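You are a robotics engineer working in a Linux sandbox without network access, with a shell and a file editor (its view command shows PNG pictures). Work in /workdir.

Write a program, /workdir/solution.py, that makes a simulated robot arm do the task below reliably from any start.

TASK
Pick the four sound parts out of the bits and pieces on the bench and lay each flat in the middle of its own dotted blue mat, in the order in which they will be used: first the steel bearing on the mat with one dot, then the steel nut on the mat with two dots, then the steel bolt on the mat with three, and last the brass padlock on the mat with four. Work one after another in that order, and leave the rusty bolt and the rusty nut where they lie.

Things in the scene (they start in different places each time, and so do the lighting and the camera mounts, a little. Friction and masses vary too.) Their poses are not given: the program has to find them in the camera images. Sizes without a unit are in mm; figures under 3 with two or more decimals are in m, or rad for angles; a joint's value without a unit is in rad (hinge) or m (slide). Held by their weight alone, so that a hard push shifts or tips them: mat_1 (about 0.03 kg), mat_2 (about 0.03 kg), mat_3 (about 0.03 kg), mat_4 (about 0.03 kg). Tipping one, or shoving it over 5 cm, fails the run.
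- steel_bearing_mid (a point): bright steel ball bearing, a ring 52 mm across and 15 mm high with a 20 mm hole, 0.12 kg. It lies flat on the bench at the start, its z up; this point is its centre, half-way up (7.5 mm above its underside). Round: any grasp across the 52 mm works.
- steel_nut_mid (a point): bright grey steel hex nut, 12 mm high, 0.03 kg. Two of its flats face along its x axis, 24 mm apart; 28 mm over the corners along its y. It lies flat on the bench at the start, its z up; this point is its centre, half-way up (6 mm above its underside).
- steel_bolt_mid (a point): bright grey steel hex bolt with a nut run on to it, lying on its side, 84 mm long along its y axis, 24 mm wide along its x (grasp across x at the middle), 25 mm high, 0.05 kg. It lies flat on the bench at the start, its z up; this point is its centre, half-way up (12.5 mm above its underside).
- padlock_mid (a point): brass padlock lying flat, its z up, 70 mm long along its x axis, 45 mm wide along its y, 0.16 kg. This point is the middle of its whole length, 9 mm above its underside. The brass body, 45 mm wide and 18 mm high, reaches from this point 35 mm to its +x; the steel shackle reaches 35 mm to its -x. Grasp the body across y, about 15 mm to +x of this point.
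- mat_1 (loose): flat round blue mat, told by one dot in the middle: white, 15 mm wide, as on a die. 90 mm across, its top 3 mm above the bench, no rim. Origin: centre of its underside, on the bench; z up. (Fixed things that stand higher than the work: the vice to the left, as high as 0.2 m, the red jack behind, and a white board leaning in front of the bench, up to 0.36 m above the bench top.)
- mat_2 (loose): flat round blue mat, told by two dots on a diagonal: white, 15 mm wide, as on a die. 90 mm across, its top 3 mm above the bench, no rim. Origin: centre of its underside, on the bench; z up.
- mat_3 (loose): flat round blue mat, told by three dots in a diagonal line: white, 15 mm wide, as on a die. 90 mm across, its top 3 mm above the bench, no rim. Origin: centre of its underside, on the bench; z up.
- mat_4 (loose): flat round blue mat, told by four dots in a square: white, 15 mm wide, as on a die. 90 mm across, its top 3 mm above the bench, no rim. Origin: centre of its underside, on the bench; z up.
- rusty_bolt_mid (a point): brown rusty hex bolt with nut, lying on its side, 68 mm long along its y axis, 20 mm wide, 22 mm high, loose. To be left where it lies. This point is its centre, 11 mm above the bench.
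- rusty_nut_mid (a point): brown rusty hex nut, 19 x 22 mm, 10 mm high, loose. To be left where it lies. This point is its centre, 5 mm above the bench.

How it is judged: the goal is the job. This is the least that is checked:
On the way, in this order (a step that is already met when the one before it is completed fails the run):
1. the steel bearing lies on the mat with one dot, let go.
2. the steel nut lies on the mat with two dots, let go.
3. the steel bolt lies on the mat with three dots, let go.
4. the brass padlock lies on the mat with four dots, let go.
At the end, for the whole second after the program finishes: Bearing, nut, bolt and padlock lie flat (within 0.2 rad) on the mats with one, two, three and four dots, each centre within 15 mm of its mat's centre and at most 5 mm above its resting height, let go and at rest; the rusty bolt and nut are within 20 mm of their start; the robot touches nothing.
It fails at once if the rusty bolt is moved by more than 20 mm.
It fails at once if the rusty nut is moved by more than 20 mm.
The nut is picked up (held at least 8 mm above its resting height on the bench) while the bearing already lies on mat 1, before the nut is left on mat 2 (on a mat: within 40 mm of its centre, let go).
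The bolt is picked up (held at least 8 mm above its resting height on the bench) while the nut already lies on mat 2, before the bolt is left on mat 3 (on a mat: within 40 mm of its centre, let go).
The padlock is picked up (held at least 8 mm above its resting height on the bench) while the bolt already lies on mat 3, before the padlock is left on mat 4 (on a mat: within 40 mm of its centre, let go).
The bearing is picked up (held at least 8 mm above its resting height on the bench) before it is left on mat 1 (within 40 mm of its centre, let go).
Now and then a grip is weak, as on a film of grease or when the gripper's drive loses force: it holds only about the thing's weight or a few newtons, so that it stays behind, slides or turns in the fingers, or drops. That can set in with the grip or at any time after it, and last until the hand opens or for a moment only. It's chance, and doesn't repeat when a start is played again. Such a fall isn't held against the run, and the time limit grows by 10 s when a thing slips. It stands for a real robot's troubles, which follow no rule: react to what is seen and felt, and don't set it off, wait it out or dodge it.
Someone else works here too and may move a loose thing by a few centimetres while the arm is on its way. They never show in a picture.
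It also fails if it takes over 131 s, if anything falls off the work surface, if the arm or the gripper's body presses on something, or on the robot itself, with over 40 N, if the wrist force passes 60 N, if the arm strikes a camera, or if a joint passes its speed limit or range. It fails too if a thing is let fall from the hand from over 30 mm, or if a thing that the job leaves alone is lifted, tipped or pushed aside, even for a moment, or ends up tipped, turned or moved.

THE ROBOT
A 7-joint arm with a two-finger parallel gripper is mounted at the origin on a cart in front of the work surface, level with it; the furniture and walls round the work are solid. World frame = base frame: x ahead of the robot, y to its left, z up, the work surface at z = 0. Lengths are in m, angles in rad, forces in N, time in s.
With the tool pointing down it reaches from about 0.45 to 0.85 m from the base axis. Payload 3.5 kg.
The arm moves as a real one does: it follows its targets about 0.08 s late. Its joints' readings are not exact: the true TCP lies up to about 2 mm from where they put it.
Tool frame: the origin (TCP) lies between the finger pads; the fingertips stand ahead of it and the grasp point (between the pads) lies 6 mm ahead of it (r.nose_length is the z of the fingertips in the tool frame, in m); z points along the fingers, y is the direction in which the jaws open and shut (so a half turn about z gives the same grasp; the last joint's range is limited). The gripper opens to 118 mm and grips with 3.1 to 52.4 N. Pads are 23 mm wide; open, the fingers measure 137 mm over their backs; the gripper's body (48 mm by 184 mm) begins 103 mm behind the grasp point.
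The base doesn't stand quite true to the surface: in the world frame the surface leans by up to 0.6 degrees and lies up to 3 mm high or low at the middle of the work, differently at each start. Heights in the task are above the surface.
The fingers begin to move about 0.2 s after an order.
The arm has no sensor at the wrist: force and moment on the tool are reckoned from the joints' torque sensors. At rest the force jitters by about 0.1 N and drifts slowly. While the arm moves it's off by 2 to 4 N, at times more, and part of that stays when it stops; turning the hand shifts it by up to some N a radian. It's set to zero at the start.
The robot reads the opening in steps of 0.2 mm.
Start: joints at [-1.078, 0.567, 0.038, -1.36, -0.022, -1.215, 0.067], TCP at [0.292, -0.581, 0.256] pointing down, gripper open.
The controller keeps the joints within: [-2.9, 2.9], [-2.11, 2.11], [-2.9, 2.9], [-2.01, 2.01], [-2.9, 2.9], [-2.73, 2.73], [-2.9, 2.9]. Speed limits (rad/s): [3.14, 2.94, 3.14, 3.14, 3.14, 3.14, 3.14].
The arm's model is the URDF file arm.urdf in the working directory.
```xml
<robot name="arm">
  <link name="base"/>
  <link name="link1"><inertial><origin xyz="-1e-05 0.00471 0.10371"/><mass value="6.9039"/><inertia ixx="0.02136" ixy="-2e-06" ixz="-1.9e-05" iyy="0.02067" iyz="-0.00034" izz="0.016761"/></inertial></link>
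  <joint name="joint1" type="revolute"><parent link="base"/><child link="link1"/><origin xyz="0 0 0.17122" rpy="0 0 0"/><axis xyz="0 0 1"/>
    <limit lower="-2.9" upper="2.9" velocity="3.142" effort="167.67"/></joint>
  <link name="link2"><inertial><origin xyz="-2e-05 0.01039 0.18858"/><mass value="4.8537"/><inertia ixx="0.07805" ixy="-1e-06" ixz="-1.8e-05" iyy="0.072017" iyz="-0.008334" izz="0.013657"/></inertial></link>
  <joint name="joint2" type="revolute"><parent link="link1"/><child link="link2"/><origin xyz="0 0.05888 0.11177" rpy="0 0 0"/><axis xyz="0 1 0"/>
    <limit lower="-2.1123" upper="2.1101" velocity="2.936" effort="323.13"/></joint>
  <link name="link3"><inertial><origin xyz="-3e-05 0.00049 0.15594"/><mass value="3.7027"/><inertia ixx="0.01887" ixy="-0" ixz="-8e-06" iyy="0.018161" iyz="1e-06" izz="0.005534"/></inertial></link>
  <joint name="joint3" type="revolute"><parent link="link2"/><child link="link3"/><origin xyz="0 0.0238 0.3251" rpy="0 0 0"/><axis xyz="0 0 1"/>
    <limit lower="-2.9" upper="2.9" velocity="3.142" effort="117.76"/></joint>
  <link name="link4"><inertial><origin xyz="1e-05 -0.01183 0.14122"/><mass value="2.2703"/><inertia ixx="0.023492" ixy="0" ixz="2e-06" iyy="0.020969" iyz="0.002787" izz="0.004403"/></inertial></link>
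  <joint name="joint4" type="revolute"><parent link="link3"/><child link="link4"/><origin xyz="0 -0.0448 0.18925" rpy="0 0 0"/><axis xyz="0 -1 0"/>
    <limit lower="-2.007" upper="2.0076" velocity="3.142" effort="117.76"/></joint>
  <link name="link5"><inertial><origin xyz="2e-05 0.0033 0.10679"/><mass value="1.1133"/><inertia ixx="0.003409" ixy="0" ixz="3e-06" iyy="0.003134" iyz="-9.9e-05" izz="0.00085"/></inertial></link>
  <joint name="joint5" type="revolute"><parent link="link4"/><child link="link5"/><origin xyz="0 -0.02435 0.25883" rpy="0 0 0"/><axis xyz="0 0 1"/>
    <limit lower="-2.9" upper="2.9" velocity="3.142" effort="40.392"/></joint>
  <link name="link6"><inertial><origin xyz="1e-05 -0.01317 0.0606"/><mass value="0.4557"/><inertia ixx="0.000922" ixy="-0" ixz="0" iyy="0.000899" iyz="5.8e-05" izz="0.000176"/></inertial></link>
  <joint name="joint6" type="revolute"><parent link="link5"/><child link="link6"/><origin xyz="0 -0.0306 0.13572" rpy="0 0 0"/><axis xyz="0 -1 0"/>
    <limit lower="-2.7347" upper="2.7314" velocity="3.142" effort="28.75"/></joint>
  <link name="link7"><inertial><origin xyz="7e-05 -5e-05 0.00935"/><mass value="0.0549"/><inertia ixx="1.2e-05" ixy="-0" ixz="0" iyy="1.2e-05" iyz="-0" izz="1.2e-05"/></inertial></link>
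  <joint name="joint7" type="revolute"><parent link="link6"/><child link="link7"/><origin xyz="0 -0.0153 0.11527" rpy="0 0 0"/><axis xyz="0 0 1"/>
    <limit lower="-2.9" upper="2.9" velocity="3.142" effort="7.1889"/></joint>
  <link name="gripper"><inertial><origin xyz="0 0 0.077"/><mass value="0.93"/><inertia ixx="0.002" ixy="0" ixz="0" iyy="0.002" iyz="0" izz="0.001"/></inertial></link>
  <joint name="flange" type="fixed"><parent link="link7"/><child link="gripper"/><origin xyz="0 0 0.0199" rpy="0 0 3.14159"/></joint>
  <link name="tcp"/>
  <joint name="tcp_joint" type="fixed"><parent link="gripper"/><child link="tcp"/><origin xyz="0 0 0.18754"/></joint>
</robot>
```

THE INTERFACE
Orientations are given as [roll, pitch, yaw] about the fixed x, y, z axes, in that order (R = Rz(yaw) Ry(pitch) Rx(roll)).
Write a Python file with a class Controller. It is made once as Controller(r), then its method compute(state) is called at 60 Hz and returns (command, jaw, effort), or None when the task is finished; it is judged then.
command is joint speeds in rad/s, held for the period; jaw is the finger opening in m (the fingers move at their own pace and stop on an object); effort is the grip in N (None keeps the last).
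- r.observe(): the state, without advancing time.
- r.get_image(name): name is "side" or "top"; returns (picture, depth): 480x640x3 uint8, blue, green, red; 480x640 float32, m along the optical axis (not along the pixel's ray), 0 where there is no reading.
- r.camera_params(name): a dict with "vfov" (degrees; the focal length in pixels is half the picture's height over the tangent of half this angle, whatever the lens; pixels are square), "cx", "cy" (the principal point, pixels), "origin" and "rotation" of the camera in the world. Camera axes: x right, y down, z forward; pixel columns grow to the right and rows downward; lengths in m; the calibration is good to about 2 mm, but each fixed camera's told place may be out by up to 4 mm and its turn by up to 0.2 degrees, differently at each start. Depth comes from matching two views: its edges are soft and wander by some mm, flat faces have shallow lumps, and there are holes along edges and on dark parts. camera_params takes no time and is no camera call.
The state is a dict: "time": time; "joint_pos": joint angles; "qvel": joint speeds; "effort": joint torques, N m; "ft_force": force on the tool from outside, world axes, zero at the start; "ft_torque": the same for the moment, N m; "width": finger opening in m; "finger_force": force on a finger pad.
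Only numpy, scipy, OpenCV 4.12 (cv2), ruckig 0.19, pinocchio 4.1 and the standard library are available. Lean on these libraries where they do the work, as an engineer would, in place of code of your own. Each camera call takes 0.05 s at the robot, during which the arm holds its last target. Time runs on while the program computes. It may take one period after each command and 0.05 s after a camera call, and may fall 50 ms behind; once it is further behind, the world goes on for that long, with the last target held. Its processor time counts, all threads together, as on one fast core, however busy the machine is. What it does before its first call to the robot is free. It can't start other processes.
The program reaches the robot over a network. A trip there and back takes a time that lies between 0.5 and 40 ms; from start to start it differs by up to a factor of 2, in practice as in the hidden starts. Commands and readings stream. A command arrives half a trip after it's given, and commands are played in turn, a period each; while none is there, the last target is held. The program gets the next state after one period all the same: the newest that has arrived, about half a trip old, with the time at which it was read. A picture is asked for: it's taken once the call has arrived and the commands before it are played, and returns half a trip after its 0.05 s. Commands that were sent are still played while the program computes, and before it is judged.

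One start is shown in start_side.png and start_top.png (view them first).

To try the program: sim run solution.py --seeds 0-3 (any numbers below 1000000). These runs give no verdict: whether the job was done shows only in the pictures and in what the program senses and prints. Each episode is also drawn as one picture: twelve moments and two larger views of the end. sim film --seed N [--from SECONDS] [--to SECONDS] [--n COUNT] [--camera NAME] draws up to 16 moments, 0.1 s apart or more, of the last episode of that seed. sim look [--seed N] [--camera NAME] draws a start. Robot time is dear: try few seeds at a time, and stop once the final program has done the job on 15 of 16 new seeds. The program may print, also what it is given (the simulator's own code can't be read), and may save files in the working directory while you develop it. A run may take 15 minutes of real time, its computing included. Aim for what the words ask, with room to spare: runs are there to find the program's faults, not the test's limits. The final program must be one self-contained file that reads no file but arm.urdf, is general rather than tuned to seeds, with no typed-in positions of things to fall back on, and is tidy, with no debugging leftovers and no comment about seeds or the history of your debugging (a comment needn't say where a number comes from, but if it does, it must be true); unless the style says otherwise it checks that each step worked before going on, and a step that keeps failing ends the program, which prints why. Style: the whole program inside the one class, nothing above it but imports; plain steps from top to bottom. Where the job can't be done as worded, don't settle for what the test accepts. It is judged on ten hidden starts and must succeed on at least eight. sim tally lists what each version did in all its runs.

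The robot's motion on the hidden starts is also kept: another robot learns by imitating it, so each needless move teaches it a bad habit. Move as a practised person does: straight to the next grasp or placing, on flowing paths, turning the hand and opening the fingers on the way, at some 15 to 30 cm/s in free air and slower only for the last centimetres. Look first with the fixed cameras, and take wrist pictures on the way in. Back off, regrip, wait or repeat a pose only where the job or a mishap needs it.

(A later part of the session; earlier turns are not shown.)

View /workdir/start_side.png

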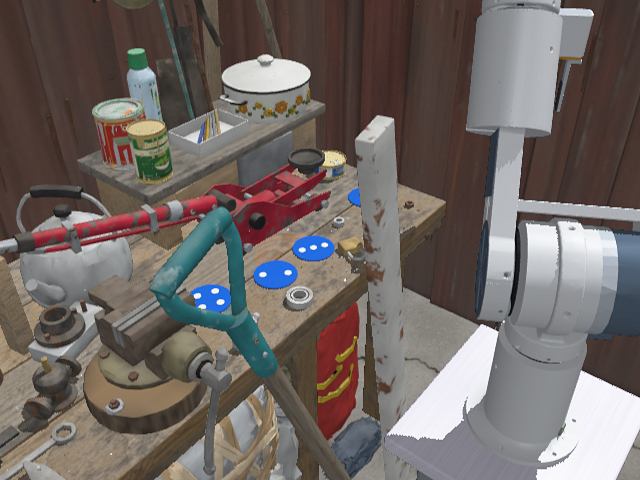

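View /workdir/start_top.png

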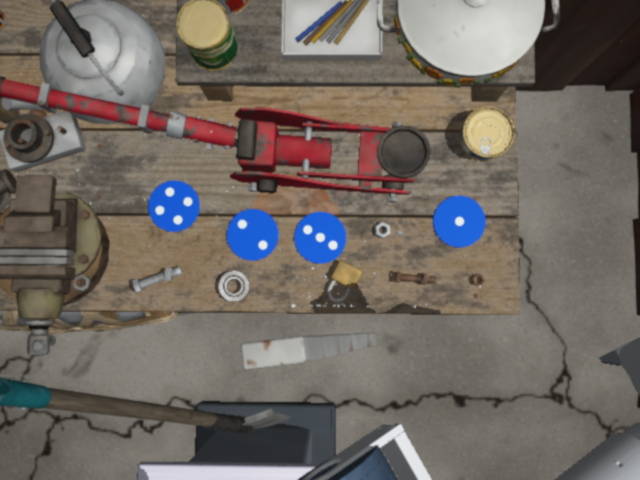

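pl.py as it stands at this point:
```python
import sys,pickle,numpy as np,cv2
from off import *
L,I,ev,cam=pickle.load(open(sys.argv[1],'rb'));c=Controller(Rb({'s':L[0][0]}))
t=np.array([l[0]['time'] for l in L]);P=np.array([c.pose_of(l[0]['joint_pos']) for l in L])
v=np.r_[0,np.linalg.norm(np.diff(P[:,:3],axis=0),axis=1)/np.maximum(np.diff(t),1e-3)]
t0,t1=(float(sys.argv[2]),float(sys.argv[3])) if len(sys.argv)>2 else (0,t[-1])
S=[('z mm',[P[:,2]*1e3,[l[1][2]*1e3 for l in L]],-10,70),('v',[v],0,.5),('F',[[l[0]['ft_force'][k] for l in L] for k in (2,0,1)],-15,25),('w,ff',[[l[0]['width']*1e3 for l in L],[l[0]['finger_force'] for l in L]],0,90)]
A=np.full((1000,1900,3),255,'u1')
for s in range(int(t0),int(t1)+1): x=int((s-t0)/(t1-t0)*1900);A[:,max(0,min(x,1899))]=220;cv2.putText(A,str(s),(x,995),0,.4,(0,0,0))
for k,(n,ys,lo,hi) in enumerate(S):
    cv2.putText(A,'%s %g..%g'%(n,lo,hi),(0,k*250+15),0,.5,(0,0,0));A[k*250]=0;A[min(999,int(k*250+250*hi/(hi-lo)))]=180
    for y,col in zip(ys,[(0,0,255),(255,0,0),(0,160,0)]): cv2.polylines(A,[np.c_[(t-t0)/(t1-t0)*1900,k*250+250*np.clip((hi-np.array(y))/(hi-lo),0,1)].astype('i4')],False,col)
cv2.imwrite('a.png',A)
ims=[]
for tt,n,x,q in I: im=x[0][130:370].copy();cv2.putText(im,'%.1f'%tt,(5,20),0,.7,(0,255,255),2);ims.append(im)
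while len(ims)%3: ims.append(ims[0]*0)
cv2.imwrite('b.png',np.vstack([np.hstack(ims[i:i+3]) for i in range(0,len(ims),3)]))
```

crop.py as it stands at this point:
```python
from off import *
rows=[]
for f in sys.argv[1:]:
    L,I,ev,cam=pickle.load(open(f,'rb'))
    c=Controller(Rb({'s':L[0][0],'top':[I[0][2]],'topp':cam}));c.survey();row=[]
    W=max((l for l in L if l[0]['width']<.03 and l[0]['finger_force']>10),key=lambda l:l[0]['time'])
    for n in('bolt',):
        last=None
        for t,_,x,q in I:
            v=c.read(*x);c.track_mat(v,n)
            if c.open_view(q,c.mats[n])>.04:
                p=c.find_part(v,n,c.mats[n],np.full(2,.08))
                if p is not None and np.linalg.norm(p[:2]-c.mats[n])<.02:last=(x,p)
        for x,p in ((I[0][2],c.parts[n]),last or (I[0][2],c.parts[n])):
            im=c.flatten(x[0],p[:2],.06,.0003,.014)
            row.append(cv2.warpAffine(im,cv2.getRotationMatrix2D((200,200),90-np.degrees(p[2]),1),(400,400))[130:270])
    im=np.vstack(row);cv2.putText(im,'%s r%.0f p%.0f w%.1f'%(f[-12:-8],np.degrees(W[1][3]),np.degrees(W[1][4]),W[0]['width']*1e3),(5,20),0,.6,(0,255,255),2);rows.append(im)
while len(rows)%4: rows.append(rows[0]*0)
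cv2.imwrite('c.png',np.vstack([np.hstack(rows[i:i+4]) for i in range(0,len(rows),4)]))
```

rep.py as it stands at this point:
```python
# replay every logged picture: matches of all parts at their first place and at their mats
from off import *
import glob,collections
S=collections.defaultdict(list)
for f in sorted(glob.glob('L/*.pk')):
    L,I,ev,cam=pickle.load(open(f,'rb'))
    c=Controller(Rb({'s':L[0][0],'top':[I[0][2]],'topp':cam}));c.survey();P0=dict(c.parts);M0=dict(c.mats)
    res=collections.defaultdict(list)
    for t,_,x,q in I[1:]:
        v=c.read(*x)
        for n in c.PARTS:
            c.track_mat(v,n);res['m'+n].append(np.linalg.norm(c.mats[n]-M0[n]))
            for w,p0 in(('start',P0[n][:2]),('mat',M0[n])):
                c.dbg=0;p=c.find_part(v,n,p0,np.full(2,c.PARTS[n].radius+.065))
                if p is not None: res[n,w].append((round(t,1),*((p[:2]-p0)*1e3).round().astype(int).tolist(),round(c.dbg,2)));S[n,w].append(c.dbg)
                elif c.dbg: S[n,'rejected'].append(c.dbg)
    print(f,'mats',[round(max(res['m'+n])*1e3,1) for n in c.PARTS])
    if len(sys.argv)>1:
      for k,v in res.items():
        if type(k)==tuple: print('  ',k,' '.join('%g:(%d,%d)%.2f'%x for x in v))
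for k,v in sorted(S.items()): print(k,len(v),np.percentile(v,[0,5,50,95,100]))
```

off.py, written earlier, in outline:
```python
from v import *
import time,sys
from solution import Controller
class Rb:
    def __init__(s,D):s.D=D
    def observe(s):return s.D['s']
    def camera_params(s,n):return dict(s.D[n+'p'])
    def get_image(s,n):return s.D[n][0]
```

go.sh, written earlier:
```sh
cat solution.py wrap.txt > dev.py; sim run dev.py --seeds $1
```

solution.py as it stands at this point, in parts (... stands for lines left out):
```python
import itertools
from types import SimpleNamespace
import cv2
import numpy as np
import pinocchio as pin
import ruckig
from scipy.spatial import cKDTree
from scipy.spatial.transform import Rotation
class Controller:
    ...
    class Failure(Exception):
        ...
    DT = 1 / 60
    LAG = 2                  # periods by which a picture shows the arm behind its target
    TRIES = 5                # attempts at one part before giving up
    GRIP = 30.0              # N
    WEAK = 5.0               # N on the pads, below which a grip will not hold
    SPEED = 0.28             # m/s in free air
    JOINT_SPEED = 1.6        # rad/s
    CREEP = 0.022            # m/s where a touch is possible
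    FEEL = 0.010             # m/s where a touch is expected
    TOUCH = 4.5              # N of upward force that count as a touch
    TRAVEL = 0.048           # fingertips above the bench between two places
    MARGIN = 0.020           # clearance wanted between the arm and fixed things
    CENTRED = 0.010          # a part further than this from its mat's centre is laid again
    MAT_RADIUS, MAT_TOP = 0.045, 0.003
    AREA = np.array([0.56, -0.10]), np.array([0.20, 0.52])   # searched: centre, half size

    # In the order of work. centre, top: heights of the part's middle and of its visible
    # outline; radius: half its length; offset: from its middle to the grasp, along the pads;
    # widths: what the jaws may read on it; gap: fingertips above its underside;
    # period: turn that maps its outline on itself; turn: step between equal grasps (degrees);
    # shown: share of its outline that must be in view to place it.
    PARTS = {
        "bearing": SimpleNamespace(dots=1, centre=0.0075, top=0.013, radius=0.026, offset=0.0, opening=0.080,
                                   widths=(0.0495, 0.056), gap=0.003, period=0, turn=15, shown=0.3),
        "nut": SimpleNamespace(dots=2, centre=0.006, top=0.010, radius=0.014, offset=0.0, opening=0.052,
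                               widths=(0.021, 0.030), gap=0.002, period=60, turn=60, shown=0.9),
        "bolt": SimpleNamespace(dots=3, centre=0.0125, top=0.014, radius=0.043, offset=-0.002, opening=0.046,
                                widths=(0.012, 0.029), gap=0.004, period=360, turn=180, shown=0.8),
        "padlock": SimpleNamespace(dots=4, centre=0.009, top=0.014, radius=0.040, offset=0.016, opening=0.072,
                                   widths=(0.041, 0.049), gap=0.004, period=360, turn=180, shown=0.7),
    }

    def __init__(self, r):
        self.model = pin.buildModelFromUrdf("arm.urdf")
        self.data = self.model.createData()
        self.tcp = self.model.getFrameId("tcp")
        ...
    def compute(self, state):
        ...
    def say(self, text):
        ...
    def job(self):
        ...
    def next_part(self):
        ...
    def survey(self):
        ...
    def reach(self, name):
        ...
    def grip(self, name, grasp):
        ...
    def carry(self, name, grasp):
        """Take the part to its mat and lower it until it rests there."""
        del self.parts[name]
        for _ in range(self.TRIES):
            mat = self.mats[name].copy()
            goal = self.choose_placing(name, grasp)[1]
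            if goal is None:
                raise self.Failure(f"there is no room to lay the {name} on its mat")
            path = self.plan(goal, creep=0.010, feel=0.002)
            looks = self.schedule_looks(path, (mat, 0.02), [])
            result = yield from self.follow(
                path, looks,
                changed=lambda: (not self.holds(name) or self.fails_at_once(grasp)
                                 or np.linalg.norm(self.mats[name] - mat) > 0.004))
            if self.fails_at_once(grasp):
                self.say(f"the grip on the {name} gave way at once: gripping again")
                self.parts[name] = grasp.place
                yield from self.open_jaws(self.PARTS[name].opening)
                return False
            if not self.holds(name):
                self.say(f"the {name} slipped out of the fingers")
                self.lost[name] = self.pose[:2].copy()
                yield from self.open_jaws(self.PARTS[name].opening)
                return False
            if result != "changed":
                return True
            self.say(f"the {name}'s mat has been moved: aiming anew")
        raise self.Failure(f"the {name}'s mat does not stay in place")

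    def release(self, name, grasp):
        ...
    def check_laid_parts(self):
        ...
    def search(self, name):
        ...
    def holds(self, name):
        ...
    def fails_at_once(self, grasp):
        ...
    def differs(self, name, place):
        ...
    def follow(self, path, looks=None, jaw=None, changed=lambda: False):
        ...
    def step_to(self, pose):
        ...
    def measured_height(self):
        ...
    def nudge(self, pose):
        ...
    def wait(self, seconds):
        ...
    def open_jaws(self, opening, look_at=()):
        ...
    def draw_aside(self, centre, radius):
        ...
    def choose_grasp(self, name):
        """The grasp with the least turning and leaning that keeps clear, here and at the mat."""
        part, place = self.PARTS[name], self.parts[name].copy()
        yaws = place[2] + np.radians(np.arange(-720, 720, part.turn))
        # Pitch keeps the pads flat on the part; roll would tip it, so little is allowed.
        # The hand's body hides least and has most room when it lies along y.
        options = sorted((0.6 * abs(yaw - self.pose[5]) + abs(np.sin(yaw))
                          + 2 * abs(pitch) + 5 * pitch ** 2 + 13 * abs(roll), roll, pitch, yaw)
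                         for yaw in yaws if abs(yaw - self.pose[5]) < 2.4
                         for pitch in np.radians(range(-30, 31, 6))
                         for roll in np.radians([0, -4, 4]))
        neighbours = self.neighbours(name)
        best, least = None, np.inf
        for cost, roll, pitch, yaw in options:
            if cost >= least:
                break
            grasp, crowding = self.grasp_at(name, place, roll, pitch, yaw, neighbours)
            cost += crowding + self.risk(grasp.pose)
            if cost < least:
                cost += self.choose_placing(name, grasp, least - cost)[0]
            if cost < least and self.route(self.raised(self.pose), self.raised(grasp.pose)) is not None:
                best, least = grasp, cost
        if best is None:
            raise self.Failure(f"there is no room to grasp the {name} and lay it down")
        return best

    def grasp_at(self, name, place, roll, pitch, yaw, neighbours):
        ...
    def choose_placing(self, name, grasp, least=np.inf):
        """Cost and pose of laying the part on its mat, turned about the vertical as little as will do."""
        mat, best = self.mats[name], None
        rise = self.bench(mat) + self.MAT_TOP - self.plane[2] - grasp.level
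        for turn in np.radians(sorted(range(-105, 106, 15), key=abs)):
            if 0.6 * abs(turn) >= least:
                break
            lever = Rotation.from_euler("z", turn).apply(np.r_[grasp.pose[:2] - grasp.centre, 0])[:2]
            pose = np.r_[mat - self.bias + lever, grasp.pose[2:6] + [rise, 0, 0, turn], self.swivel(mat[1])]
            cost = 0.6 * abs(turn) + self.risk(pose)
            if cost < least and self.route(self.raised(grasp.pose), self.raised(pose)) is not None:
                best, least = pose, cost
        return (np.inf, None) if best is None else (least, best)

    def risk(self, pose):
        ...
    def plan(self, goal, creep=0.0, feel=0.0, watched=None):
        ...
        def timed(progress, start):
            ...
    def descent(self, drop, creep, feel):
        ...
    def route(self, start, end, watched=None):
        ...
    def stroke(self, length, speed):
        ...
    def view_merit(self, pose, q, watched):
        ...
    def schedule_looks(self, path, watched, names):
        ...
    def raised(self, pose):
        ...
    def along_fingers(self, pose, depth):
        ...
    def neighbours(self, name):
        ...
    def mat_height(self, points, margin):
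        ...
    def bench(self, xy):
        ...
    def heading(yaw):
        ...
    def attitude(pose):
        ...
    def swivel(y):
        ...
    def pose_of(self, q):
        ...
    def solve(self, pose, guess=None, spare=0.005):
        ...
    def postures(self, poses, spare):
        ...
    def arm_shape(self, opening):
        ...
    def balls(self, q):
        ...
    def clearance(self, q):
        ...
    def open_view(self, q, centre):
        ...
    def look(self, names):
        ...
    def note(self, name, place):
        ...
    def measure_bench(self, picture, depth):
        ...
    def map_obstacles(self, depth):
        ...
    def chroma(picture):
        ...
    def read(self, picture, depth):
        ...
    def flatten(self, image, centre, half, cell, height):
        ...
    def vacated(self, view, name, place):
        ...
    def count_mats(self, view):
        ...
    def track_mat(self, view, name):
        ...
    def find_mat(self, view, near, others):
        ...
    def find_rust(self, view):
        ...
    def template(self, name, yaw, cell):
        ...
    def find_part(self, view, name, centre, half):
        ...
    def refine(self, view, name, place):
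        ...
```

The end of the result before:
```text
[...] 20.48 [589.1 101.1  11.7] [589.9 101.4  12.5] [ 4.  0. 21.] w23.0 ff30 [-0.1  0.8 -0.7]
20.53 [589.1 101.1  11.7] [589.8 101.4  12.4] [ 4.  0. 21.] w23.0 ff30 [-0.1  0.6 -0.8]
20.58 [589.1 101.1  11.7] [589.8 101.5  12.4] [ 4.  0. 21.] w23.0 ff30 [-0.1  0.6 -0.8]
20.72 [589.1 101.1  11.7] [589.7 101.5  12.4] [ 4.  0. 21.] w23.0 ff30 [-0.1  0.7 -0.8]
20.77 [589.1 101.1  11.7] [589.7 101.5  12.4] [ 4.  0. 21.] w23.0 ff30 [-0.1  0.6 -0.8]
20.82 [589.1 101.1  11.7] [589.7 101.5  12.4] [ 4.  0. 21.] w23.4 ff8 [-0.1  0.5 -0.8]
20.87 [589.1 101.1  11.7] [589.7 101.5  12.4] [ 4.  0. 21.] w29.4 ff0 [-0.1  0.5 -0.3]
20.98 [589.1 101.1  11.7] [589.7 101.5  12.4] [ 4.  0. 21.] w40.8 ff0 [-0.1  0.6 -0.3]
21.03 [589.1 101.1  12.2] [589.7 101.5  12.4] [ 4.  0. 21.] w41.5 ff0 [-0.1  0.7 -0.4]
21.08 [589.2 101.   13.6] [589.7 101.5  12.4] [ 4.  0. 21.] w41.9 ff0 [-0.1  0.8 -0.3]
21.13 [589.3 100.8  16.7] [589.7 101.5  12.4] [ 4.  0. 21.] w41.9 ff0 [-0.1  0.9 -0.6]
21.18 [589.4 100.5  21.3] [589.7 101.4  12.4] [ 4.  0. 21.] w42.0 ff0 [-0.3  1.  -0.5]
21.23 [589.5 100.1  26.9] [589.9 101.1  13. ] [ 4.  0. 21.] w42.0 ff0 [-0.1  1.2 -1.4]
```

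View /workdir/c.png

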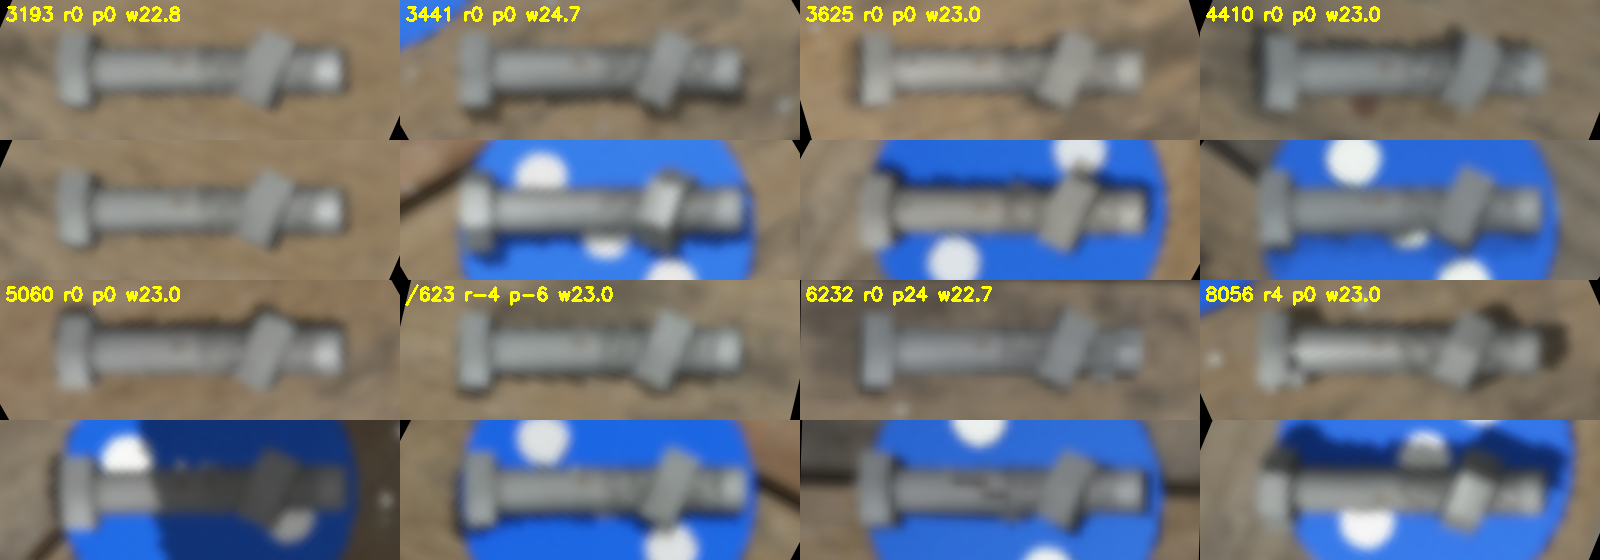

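```bash
cd /workdir; python3 - <<'E'
s=open('solution.py').read()
def rep(a,b,n=1):
    global s
    assert s.count(a)==n,(a,s.count(a))
    s=s.replace(a,b)
rep('''            pose = np.r_[mat - self.bias + lever, grasp.pose[2:6] + [rise, 0, 0, turn], self.swivel(mat[1])]
''','''            pitch, yaw = grasp.pose[4], grasp.pose[5] + turn
            # The pads square the part to the hand, so the jaws must be level with the bench.
            roll = self.plane[:2] @ self.heading(yaw + np.pi / 2)
            pose = np.r_[mat - self.bias + lever, grasp.pose[2] + rise, roll, pitch, yaw, self.swivel(mat[1])]
''')
rep("path = self.plan(goal, creep=0.010, feel=0.002)","path = self.plan(goal - [0, 0, 0.0012, 0, 0, 0, 0], creep=0.011, feel=0.003)      # into light contact")
open('solution.py','w').write(s)
E
python3 off.py v | sed 's/np.int64//g' >o.txt;  grep -e bolt o.txt| cut -c1-130; python3 pl.py L/319370345.pk 16 22; mv L/* L0/; for s in 2 9 0 16; do sh go.sh $s | grep -v -e "is laid" -e drawn -e dbg & sleep 3; done; wait; python3 crop.py L/*.pk
```

View /workdir/c.png

View /workdir/a.png

```text
    bolt     [ 0.467 -0.186  0.008] [ 4. 18. 66.] 2.9s cl 17 v 0.8 ['0.22:16'] | turn 45 2.8s cl 17 v 0.7 cpu 0.11 0.31
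    bolt     [ 0.55  -0.24   0.009] [ -4. -18.  56.] 3.5s cl 17 v 1.6 ['0.19:69'] | turn 0 2.2s cl 21 v 0.7 cpu 0.21 0.35
    bolt     [ 0.549 -0.256  0.009] [ 0. 24. 91.] 2.6s cl 20 v 1.6 ['0.10:57'] | turn 0 3.0s cl 20 v 0.7 cpu 0.31 0.38
    bolt     [ 0.459 -0.415  0.004] [  0.   0. -87.] 3.0s cl 36 v 1.6 [] | turn 30 3.2s cl 29 v 0.7 cpu 0.04 0.15
    bolt     [ 0.537 -0.239  0.007] [ -4. -12.  71.] 3.3s cl 19 v 1.6 ['0.09:25'] | turn -45 3.0s cl 19 v 1.2 cpu 0.56 0.87
    bolt     [ 0.547 -0.245  0.01 ] [  4. -18. -92.] 3.3s cl 18 v 1.6 ['0.11:70'] | turn -15 2.2s cl 18 v 0.7 cpu 0.22 0.27
    bolt     [ 0.456 -0.184  0.004] [  0.   0. 114.] 3.0s cl 19 v 1.6 ['0.23:20'] | turn 15 2.4s cl 19 v 0.7 cpu 0.13 0.25
    bolt     [0.458 0.006 0.005] [ 0.  6. 75.] 2.7s cl 20 v 1.6 ['0.10:69'] | turn 0 2.4s cl 33 v 0.7 cpu 0.02 0.04
    bolt     [ 0.46  -0.422  0.005] [ 0.  0. 91.] 4.1s cl 19 v 1.0 ['0.17:73'] | turn 30 3.2s cl 23 v 0.7 cpu 0.05 0.08
    bolt     [ 0.545 -0.239  0.009] [   4.  -18. -101.] 3.2s cl 21 v 1.6 ['0.09:44'] | turn -15 2.2s cl 18 v 0.7 cpu 0.11 0.22
    bolt     [ 0.457 -0.303  0.004] [ 0.  0. 73.] 3.2s cl 31 v 1.6 ['0.13:69'] | turn -45 3.3s cl 21 v 0.9 cpu 0.08 0.11
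    bolt     [ 0.462 -0.183  0.012] [ 4. 24. 60.] 2.6s cl 18 v 1.3 ['0.11:69'] | turn 0 2.0s cl 18 v 0.4 cpu 0.31 0.33
    bolt     [ 0.552 -0.241  0.008] [  0. -18. -88.] 2.9s cl 14 v 1.6 ['0.11:71'] | turn -15 2.1s cl 14 v 0.6 cpu 0.09 0.12
    bolt     [ 0.453 -0.414  0.003] [  0.   0. -68.] 3.1s cl 21 v 0.6 ['0.21:61'] | turn 30 3.7s cl 29 v 0.7 cpu 0.04 0.14
    bolt     [0.465 0.13  0.003] [ 0.  0. 60.] 2.9s cl 19 v 1.6 ['0.10:70'] | turn -15 2.4s cl 19 v 0.6 cpu 0.03 0.05
    bolt     [0.461 0.133 0.006] [  0.   0. -66.] 2.6s cl 34 v 1.6 ['0.12:69'] | turn 0 2.8s cl 26 v 0.7 cpu 0.02 0.03
    bolt     [ 0.459 -0.3    0.002] [  0.   0. -83.] 2.8s cl 21 v 0.7 ['0.19:69'] | turn 30 2.8s cl 23 v 0.7 cpu 0.04 0.10
    bolt     [ 0.473 -0.179  0.003] [  0.   0. -74.] 3.2s cl 18 v 0.8 ['0.17:63'] | turn 30 2.4s cl 18 v 0.6 cpu 0.18 0.26
    bolt     [ 0.46  -0.007  0.007] [ -4.  -6. -77.] 3.0s cl 13 v 1.6 ['0.12:52'] | turn 15 2.0s cl 13 v 0.8 cpu 0.11 0.25
    bolt     [0.46  0.138 0.004] [ 0.  0. 86.] 4.0s cl 26 v 0.7 ['0.27:8'] | turn 0 2.8s cl 34 v 0.7 cpu 0.02 0.14
    bolt     [ 0.456 -0.421  0.007] [ 0.  0. 74.] 4.0s cl 32 v 0.8 ['0.17:59'] | turn 0 2.2s cl 53 v 0.4 cpu 0.02 0.06
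    bolt     [0.465 0.013 0.004] [  0.   0. -78.] 2.7s cl 19 v 0.7 ['0.16:70'] | turn 0 3.3s cl 17 v 0.7 cpu 0.13 0.14
    bolt     [ 0.538 -0.245  0.008] [  0. -18.  59.] 3.4s cl 21 v 1.6 ['0.18:59'] | turn 0 2.1s cl 21 v 0.5 cpu 0.04 0.09
    bolt     [ 0.464 -0.303  0.004] [ 0.  0. 80.] 3.6s cl 27 v 1.4 ['0.14:72'] | turn 0 2.3s cl 53 v 0.8 cpu 0.02 0.04
seed 2: ran (29.44 s, 0.71 s of it while the program computed)
  peaks (forces smoothed over 0.04 s; joint_speed as a share of its limit): {'wrist_N': 14.96, 'joint_speed': 0.41}; upsets: ['steel_bearing was moved 19 mm at 1.7 s']
  printed:
      1.8 s  the bearing has been moved: aiming anew
     10.1 s  the bearing is seen 1.2 mm from its mat's centre
     17.3 s  the nut is seen 1.8 mm from its mat's centre
     23.6 s  the bolt is seen 6.2 mm from its mat's centre
     28.0 s  the padlock is seen 2.0 mm from its mat's centre
     28.0 s  all four parts are seen in the middle of their mats
    L/430943228.pk bias [-0.4  2.9] plane [0.0051 0.009  0.0004] 1.8 c 79.9 w80 | 4.3 t 10.4 w80 | 7.2 a 0.0 w51 | 10.1 a 0.0 w52 | 13.7 t 2.5 w24 | 17.3 a 0.0 w46 | 20.7 a 0.0 w23 | 23.5 a 0.0 w72 | 26.2 t 3.2 w45 | 28.0 a 0.0 w63
1 run
seed 0: ran (30.08 s, 0.76 s of it while the program computed)
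  peaks (forces smoothed over 0.04 s; joint_speed as a share of its limit): {'wrist_N': 15.77, 'joint_speed': 0.5}
  printed:
      9.7 s  the bearing is seen 1.4 mm from its mat's centre
     17.4 s  the nut is seen 1.8 mm from its mat's centre
     21.3 s  the bolt is seen 4.1 mm from its mat's centre
     28.7 s  the padlock is seen 4.2 mm from its mat's centre
     28.7 s  all four parts are seen in the middle of their mats
    L/489046076.pk bias [-2.9  4.8] plane [-0.0002  0.0049  0.0029] 3.4 t 12.9 w80 | 6.9 a 0.0 w51 | 9.7 a 0.0 w52 | 13.1 t 2.2 w24 | 17.4 a 0.0 w46 | 20.2 a 0.0 w23 | 23.6 a 0.0 w72 | 26.9 t 2.3 w45 | 28.7 a 0.0 w63
1 run
seed 16: ran (29.29 s, 0.49 s of it while the program computed)
  peaks (forces smoothed over 0.04 s; joint_speed as a share of its limit): {'wrist_N': 17.53, 'joint_speed': 0.5}; upsets: ['steel_bearing was moved 20 mm at 1.1 s']
  printed:
      1.5 s  the bearing has been moved: aiming anew
     11.0 s  the bearing is seen 1.6 mm from its mat's centre
     15.1 s  the nut is seen 1.1 mm from its mat's centre
     21.6 s  the bolt is seen 2.0 mm from its mat's centre
     27.9 s  the padlock is seen 1.1 mm from its mat's centre
     27.9 s  all four parts are seen in the middle of their mats
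    L/165571436.pk bias [ 0.6 -3.1] plane [-0.0004 -0.0087  0.0008] 1.5 c 87.4 w80 | 3.9 t 10.8 w80 | 7.7 t 3.0 w51 | 11.0 a 0.0 w52 | 13.6 t 2.2 w24 | 17.2 a 0.0 w46 | 19.8 a 0.0 w23 | 23.6 a 0.0 w72 | 26.2 t 2.2 w45 | 27.9 a 0.0 w63
1 run
seed 9: ran (35.79 s, 1.39 s of it while the program computed)
  peaks (forces smoothed over 0.04 s; joint_speed as a share of its limit): {'wrist_N': 15.27, 'joint_speed': 0.46}; upsets: ['steel_bearing was moved 22 mm at 1.2 s']
  printed:
      1.2 s  the bearing has been moved: aiming anew
      9.3 s  the bearing's mat has been moved
      9.3 s  the bearing is seen 1.7 mm from its mat's centre
     20.8 s  the bolt is seen 10.1 mm from its mat's centre
     27.6 s  the nut is seen 7.7 mm from its mat's centre
     27.6 s  the bolt is seen 3.1 mm from its mat's centre
     34.4 s  the padlock is seen 2.3 mm from its mat's centre
     34.4 s  all four parts are seen in the middle of their mats
    L/159076941.pk bias [7.  2.5] plane [-0.0045 -0.0042 -0.0018] 1.2 c 103.7 w80 | 3.9 t 8.2 w80 | 6.7 t 2.0 w51 | 10.9 a 0.0 w52 | 13.8 t 1.8 w24 | 17.4 a 0.0 w46 | 19.9 a 0.0 w23 | 20.8 c 37.7 w42 | 23.6 a 0.0 w46 | 25.8 t 2.1 w23 | 29.3 a 0.0 w72 | 32.2 a 0.0 w45 | 34.4 a 0.0 w63
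1 run
```

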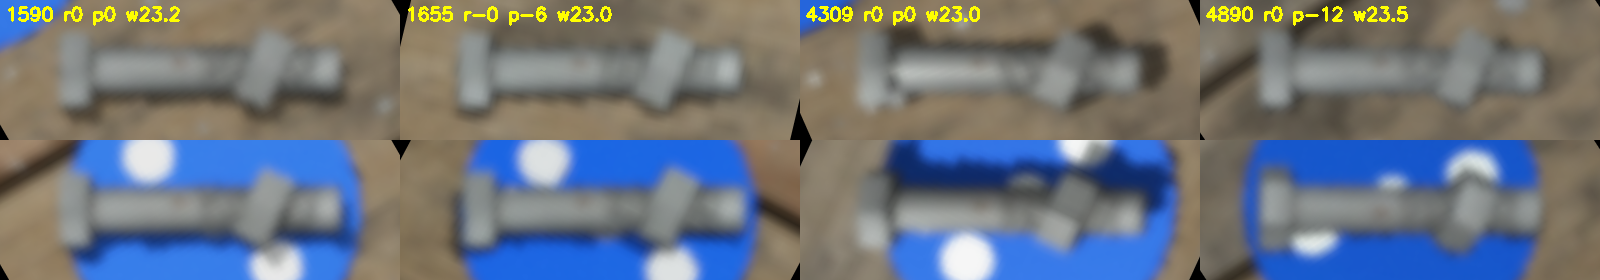

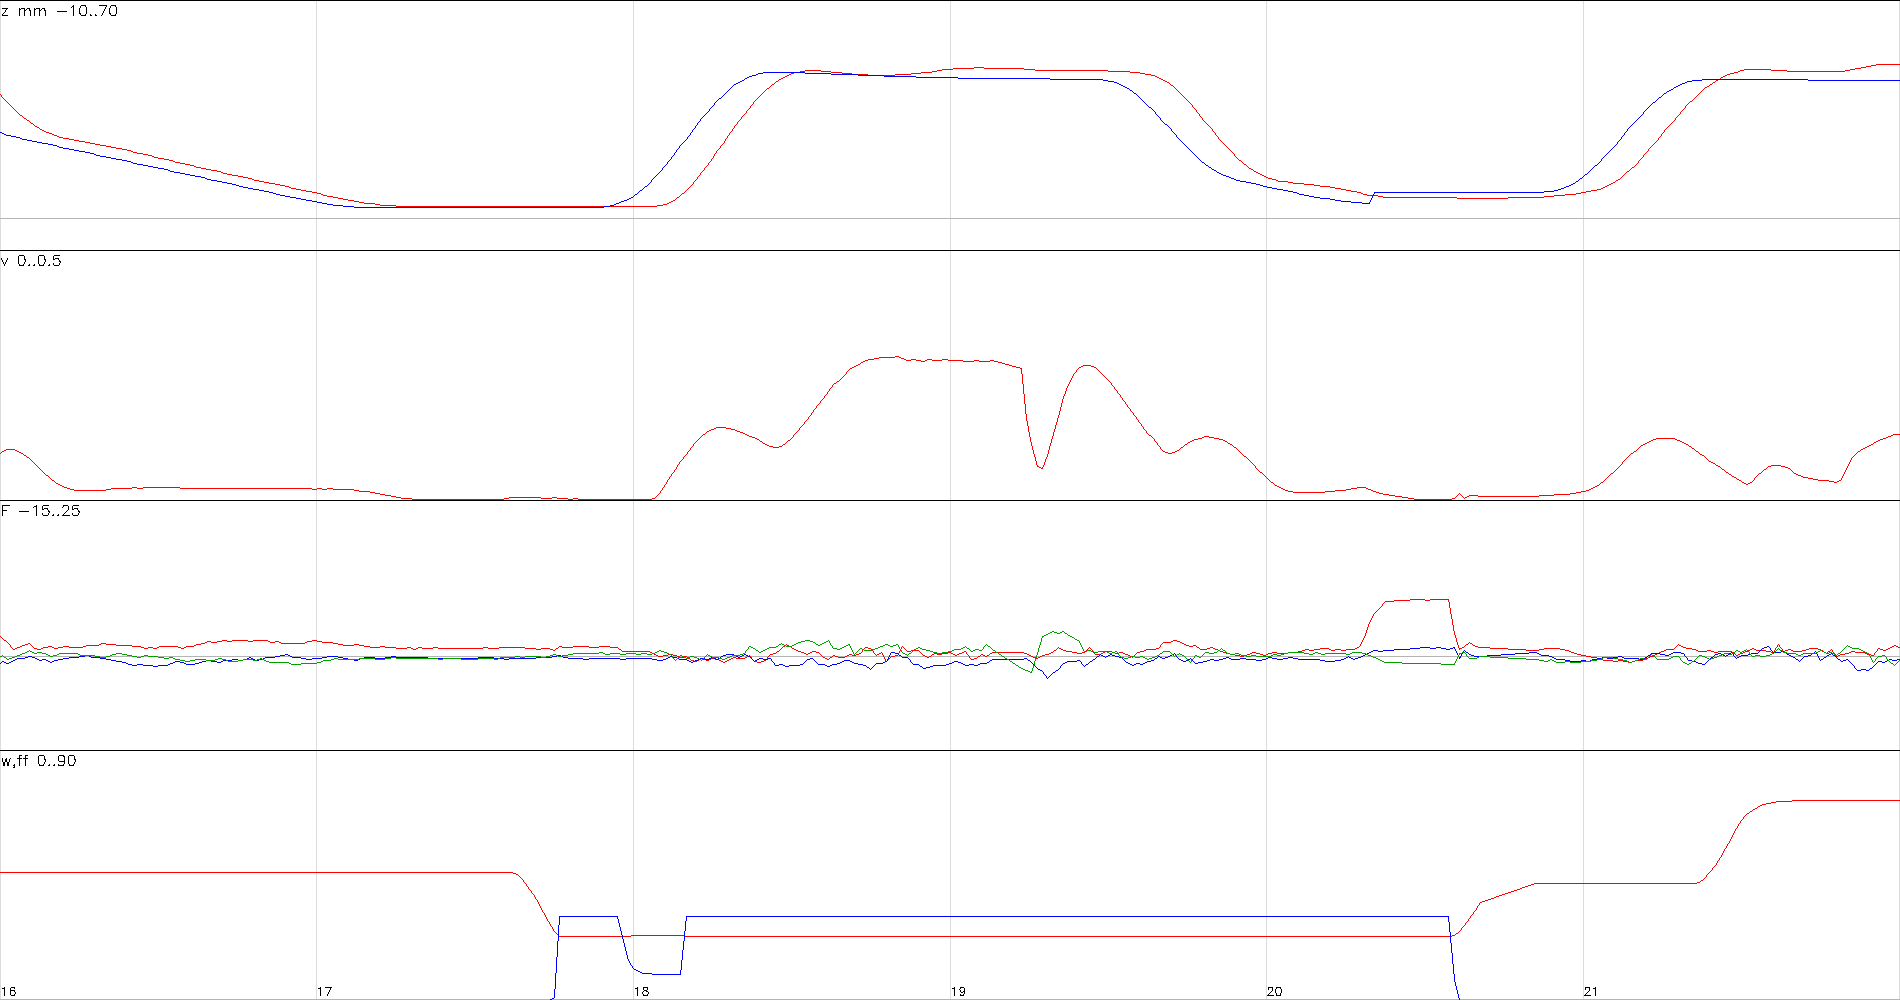

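```bash
cd /workdir; python3 rep.py v | sed 's/np.float64//g' | grep -A9 159076941 | cut -c1-250; python3 - <<'E'
from off import *
L,I,ev,cam=pickle.load(open('L/159076941.pk','rb'));c=Controller(Rb({'s':L[0][0],'top':[I[0][2]],'topp':cam}));c.survey();m0=c.mats['bearing'].copy()
for t,_,x,q in I[1:10]:
    v=c.read(*x);m=c.find_mat(v,m0,[]);print(round(t,1),None if m is None else (m-m0)*1e3)
for st,p,j in L[::2]:
    if 6.5<st['time']<7.5: print('%.2f'%st['time'],(p[:3]*1e3).round(1),(c.pose_of(st['joint_pos'])[:3]*1e3).round(1),'w%.1f ff%.0f'%(st['width']*1e3,st['finger_force']),st['ft_force'].round(1))
E
python3 - <<'E'
s=open('solution.py').read()
def rep(a,b,n=1):
    global s
    assert s.count(a)==n,(a,s.count(a))
    s=s.replace(a,b)
rep("for roll in np.radians([0, -4, 4]))","for roll in np.radians(part.rolls))")
rep("period=0, turn=15, shown=0.3)","period=0, turn=15, rolls=(0, -4, 4), shown=0.3)")
rep("turn=60, shown","turn=60, rolls=(0, -4, 4), shown")
rep("turn=180, shown=0.8","turn=180, rolls=(0,), shown=0.8")
rep("turn=180, shown=0.7","turn=180, rolls=(0, -4, 4), shown=0.7")
rep("    # shown: share","    # rolls: sideways leans of the hand that it tolerates (the bolt topples at a few degrees);\n    # shown: share")
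rep('''            pitch, yaw = grasp.pose[4], grasp.pose[5] + turn
            # The pads square the part to the hand, so the jaws must be level with the bench.
            roll = self.plane[:2] @ self.heading(yaw + np.pi / 2)
            pose = np.r_[mat - self.bias + lever, grasp.pose[2] + rise, roll, pitch, yaw, self.swivel(mat[1])]
''','''            pose = np.r_[mat - self.bias + lever, grasp.pose[2:6] + [rise, 0, 0, turn], self.swivel(mat[1])]
''')
open('solution.py','w').write(s)
E
python3 off.py v | sed 's/np.int64//g' >o.txt;  grep -e bolt o.txt| cut -c1-130
```

```text
L/159076941.pk mats [(7.6), (0.7), (0.4), (0.5)]
   ('bearing', 'start') 1.2:(-18,-11)0.89 1.6:(-18,-11)0.84
   ('nut', 'start') 1.2:(0,0)1.00 1.6:(0,0)1.00 3.9:(0,0)1.00 6.7:(0,0)1.00 9.3:(0,0)0.99
   ('bolt', 'start') 1.2:(0,0)0.99 1.6:(0,0)0.99 3.9:(0,0)0.99 9.3:(0,0)0.99 10.9:(0,0)0.99 12.1:(0,0)0.99 13.9:(0,0)0.99 15.4:(0,0)0.99
   ('padlock', 'start') 1.2:(0,0)0.98 1.6:(0,0)0.98 3.9:(0,0)0.98 9.3:(0,0)0.98 10.9:(0,0)0.98 12.1:(0,0)0.98 13.9:(0,0)0.98 15.4:(0,0)0.98 19.9:(0,0)0.98 20.8:(0,0)0.98 21.4:(0,0)0.98 27.6:(0,0)0.98
   ('bearing', 'mat') 9.3:(-1,9)0.99 10.9:(-1,9)0.99 12.1:(-1,9)0.99 13.9:(-1,9)0.99 15.4:(-1,9)0.99 17.4:(-1,9)0.99 19.9:(-1,9)0.99 20.8:(-1,9)0.99 21.4:(-1,9)0.99 23.6:(-1,9)0.99 25.8:(-1,9)0.99 27.6:(-1,9)0.99 29.3:(-1,9)0.99 30.3:(-1,9)0.99 32.2:
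   ('bolt', 'mat') 19.9:(6,-6)0.93 20.8:(7,-7)0.95 21.4:(9,-5)0.96 27.6:(1,3)0.97 29.3:(1,3)0.97 30.3:(1,3)0.97 32.2:(1,3)0.97
   ('nut', 'mat') 27.6:(0,-8)0.99 32.2:(0,-8)0.99
   ('padlock', 'mat') 34.4:(3,1)0.95
L/165571436.pk mats [(0.4), (0.3), (0.2), (0.4)]
1.2 [ 0.162 -0.008]
1.6 [ 0.162 -0.008]
3.9 [0.049 0.041]
6.7 None
9.3 [-0.137  7.528]
10.9 [-0.137  7.528]
12.1 [-0.141  7.54 ]
13.9 [-0.137  7.528]
15.4 [-0.137  7.528]
6.53 [ 569.1 -385.3    1.5] [ 570.1 -385.1    3.1] w50.9 ff30 [-0.4  1.1 -1.9]
6.57 [ 569.1 -385.3    1.4] [ 570.1 -385.     2.8] w50.9 ff30 [-0.5  1.3 -2. ]
6.60 [ 569.1 -385.3    1.4] [ 570.1 -385.     2.5] w50.9 ff30 [-0.5  1.4 -1.3]
6.63 [ 569.1 -385.3    1.4] [ 570.1 -385.     2.5] w50.9 ff32 [-0.6  1.8  2.6]
6.67 [ 569.1 -385.3    3.5] [ 570.1 -385.     2.5] w50.9 ff32 [-0.6  1.8  2.7]
6.78 [ 569.1 -385.3    3.5] [ 570.1 -385.     2.5] w50.9 ff32 [-0.5  1.7  2.8]
6.82 [ 569.1 -385.3    3.5] [ 570.1 -385.     2.5] w50.9 ff32 [-0.6  1.8  2.8]
6.85 [ 569.1 -385.3    3.5] [ 570.1 -385.     2.5] w50.9 ff32 [-0.5  1.7  2.8]
6.88 [ 569.1 -385.3    3.5] [ 570.1 -385.     2.5] w50.9 ff32 [-0.6  1.7  2.8]
6.92 [ 569.1 -385.3    3.5] [ 570.1 -385.2    2.5] w52.4 ff2 [-0.1 -0.6  2.8]
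6.95 [ 569.1 -385.3    3.5] [ 569.9 -385.3    2.5] w57.3 ff2 [-0.3 -0.4  3.6]
6.98 [ 569.1 -385.3    3.5] [ 569.8 -385.6    2.5] w62.8 ff2 [-0.6  0.2  4.4]
7.16 [ 569.1 -385.2    3.6] [ 569.5 -386.1    2.5] w68.7 ff3 [-0.2 -0.4  4.5]
7.19 [ 569.1 -385.2    3.9] [ 569.4 -386.1    2.5] w68.7 ff3 [-0.1 -0.4  4.6]
7.22 [ 569.1 -385.2    4.7] [ 569.4 -386.1    2.5] w68.9 ff3 [-0.1 -0.4  4.5]
7.26 [ 569.1 -385.2    6.1] [ 569.4 -386.1    2.5] w68.9 ff3 [-0.2 -0.4  4.5]
7.29 [ 569.1 -385.2    8.3] [ 569.4 -386.1    2.5] w68.9 ff3 [-0.1 -0.4  4.2]
7.33 [ 569.1 -385.2   11.3] [ 569.4 -386.1    2.7] w68.9 ff0 [-0.2  0.6 -1.1]
7.36 [ 569.1 -385.2   14.9] [ 569.  -385.7    3.3] w68.9 ff0 [-0.2  0.5 -1.6]
7.39 [ 569.1 -385.2   19. ] [ 568.2 -385.3    4.6] w68.9 ff0 [-0.8  0.6 -2.3]
7.42 [ 569.1 -385.2   23.3] [ 567.6 -384.8    6.9] w68.9 ff0 [-0.7  1.7 -2.7]
7.46 [ 569.1 -385.    27.7] [ 566.9 -384.4   10. ] w68.9 ff0 [-0.5  1.5 -2.9]
7.49 [ 569.  -384.7   32. ] [ 566.3 -384.    13.8] w68.9 ff0 [-1.3  1.2 -2.7]
    bolt     [ 0.468 -0.184  0.008] [  0. -30.  66.] 3.2s cl 12 v 1.6 ['0.10:54'] | turn -15 2.9s cl 12 v 0.7 cpu 0.16 0.22
    bolt     [ 0.551 -0.24   0.008] [  0. -24.  56.] 3.6s cl 17 v 1.6 ['0.19:62'] | turn 0 2.2s cl 18 v 0.6 cpu 0.09 0.22
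    bolt     [ 0.549 -0.256  0.009] [ 0. 24. 91.] 2.6s cl 20 v 1.6 ['0.10:57'] | turn 0 3.0s cl 20 v 0.7 cpu 0.22 0.28
    bolt     [ 0.459 -0.415  0.004] [  0.   0. -87.] 3.0s cl 36 v 1.6 [] | turn 30 3.2s cl 29 v 0.7 cpu 0.04 0.14
    bolt     [ 0.537 -0.238  0.008] [  0. -30.  71.] 3.4s cl 20 v 1.6 ['0.04:6'] | turn -15 3.0s cl 18 v 0.7 cpu 0.31 0.42
    bolt     [ 0.547 -0.246  0.009] [  0. -24. -92.] 3.3s cl 16 v 1.6 ['0.11:73'] | turn -30 2.2s cl 16 v 1.0 cpu 0.08 0.12
    bolt     [ 0.456 -0.184  0.004] [  0.   0. 114.] 3.0s cl 19 v 1.6 ['0.23:20'] | turn 15 2.4s cl 19 v 0.7 cpu 0.12 0.22
    bolt     [0.458 0.006 0.005] [ 0.  6. 75.] 2.7s cl 21 v 1.6 ['0.10:69'] | turn 0 2.4s cl 32 v 0.7 cpu 0.02 0.04
    bolt     [ 0.46  -0.422  0.005] [ 0.  0. 91.] 4.1s cl 19 v 1.0 ['0.17:73'] | turn 30 3.2s cl 23 v 0.7 cpu 0.04 0.07
    bolt     [ 0.545 -0.24   0.008] [   0.  -24. -101.] 3.3s cl 13 v 1.6 ['0.08:42'] | turn -30 2.2s cl 13 v 0.9 cpu 0.12 0.20
    bolt     [ 0.457 -0.303  0.004] [ 0.  0. 73.] 3.2s cl 31 v 1.6 ['0.13:68'] | turn 30 3.3s cl 19 v 0.7 cpu 0.06 0.09
    bolt     [ 0.461 -0.184  0.011] [ 0. 30. 60.] 2.7s cl 15 v 1.5 ['0.10:68'] | turn -30 2.0s cl 15 v 1.2 cpu 0.16 0.18
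    bolt     [ 0.552 -0.241  0.008] [  0. -18. -88.] 2.9s cl 14 v 1.6 ['0.11:71'] | turn -15 2.1s cl 14 v 0.6 cpu 0.06 0.08
    bolt     [ 0.453 -0.414  0.003] [  0.   0. -68.] 3.1s cl 21 v 0.6 ['0.21:61'] | turn 30 3.7s cl 29 v 0.7 cpu 0.04 0.12
    bolt     [0.465 0.13  0.003] [ 0.  0. 60.] 2.9s cl 20 v 1.6 ['0.10:70'] | turn -30 2.4s cl 24 v 0.6 cpu 0.04 0.06
    bolt     [0.461 0.133 0.006] [  0.   0. -66.] 2.6s cl 34 v 1.6 ['0.12:68'] | turn 0 2.8s cl 26 v 0.7 cpu 0.02 0.03
    bolt     [ 0.459 -0.3    0.002] [  0.   0. -83.] 2.8s cl 20 v 0.7 ['0.19:70'] | turn 30 2.8s cl 23 v 0.7 cpu 0.04 0.09
    bolt     [ 0.473 -0.179  0.003] [  0.   0. -74.] 3.2s cl 18 v 0.9 ['0.17:63'] | turn 30 2.4s cl 18 v 0.7 cpu 0.17 0.27
    bolt     [ 0.46  -0.005  0.009] [  0.  30. -77.] 2.6s cl 5 v 1.1 [] | turn -30 2.0s cl 5 v 0.8 cpu 0.06 0.32
    bolt     [0.46  0.138 0.004] [ 0.  0. 86.] 4.0s cl 26 v 0.7 ['0.27:7'] | turn 0 2.8s cl 33 v 0.7 cpu 0.02 0.13
    bolt     [ 0.456 -0.421  0.007] [ 0.  0. 74.] 4.0s cl 31 v 0.8 ['0.17:59'] | turn 0 2.2s cl 53 v 0.5 cpu 0.02 0.05
    bolt     [0.465 0.013 0.004] [  0.   0. -78.] 2.7s cl 19 v 0.7 ['0.16:69'] | turn 0 3.3s cl 17 v 0.7 cpu 0.13 0.14
    bolt     [ 0.538 -0.245  0.008] [  0. -18.  59.] 3.4s cl 21 v 1.6 ['0.18:59'] | turn 0 2.1s cl 21 v 0.5 cpu 0.04 0.09
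    bolt     [ 0.464 -0.303  0.004] [ 0.  0. 80.] 3.6s cl 27 v 1.4 ['0.14:72'] | turn 0 2.3s cl 53 v 0.8 cpu 0.02 0.04
```

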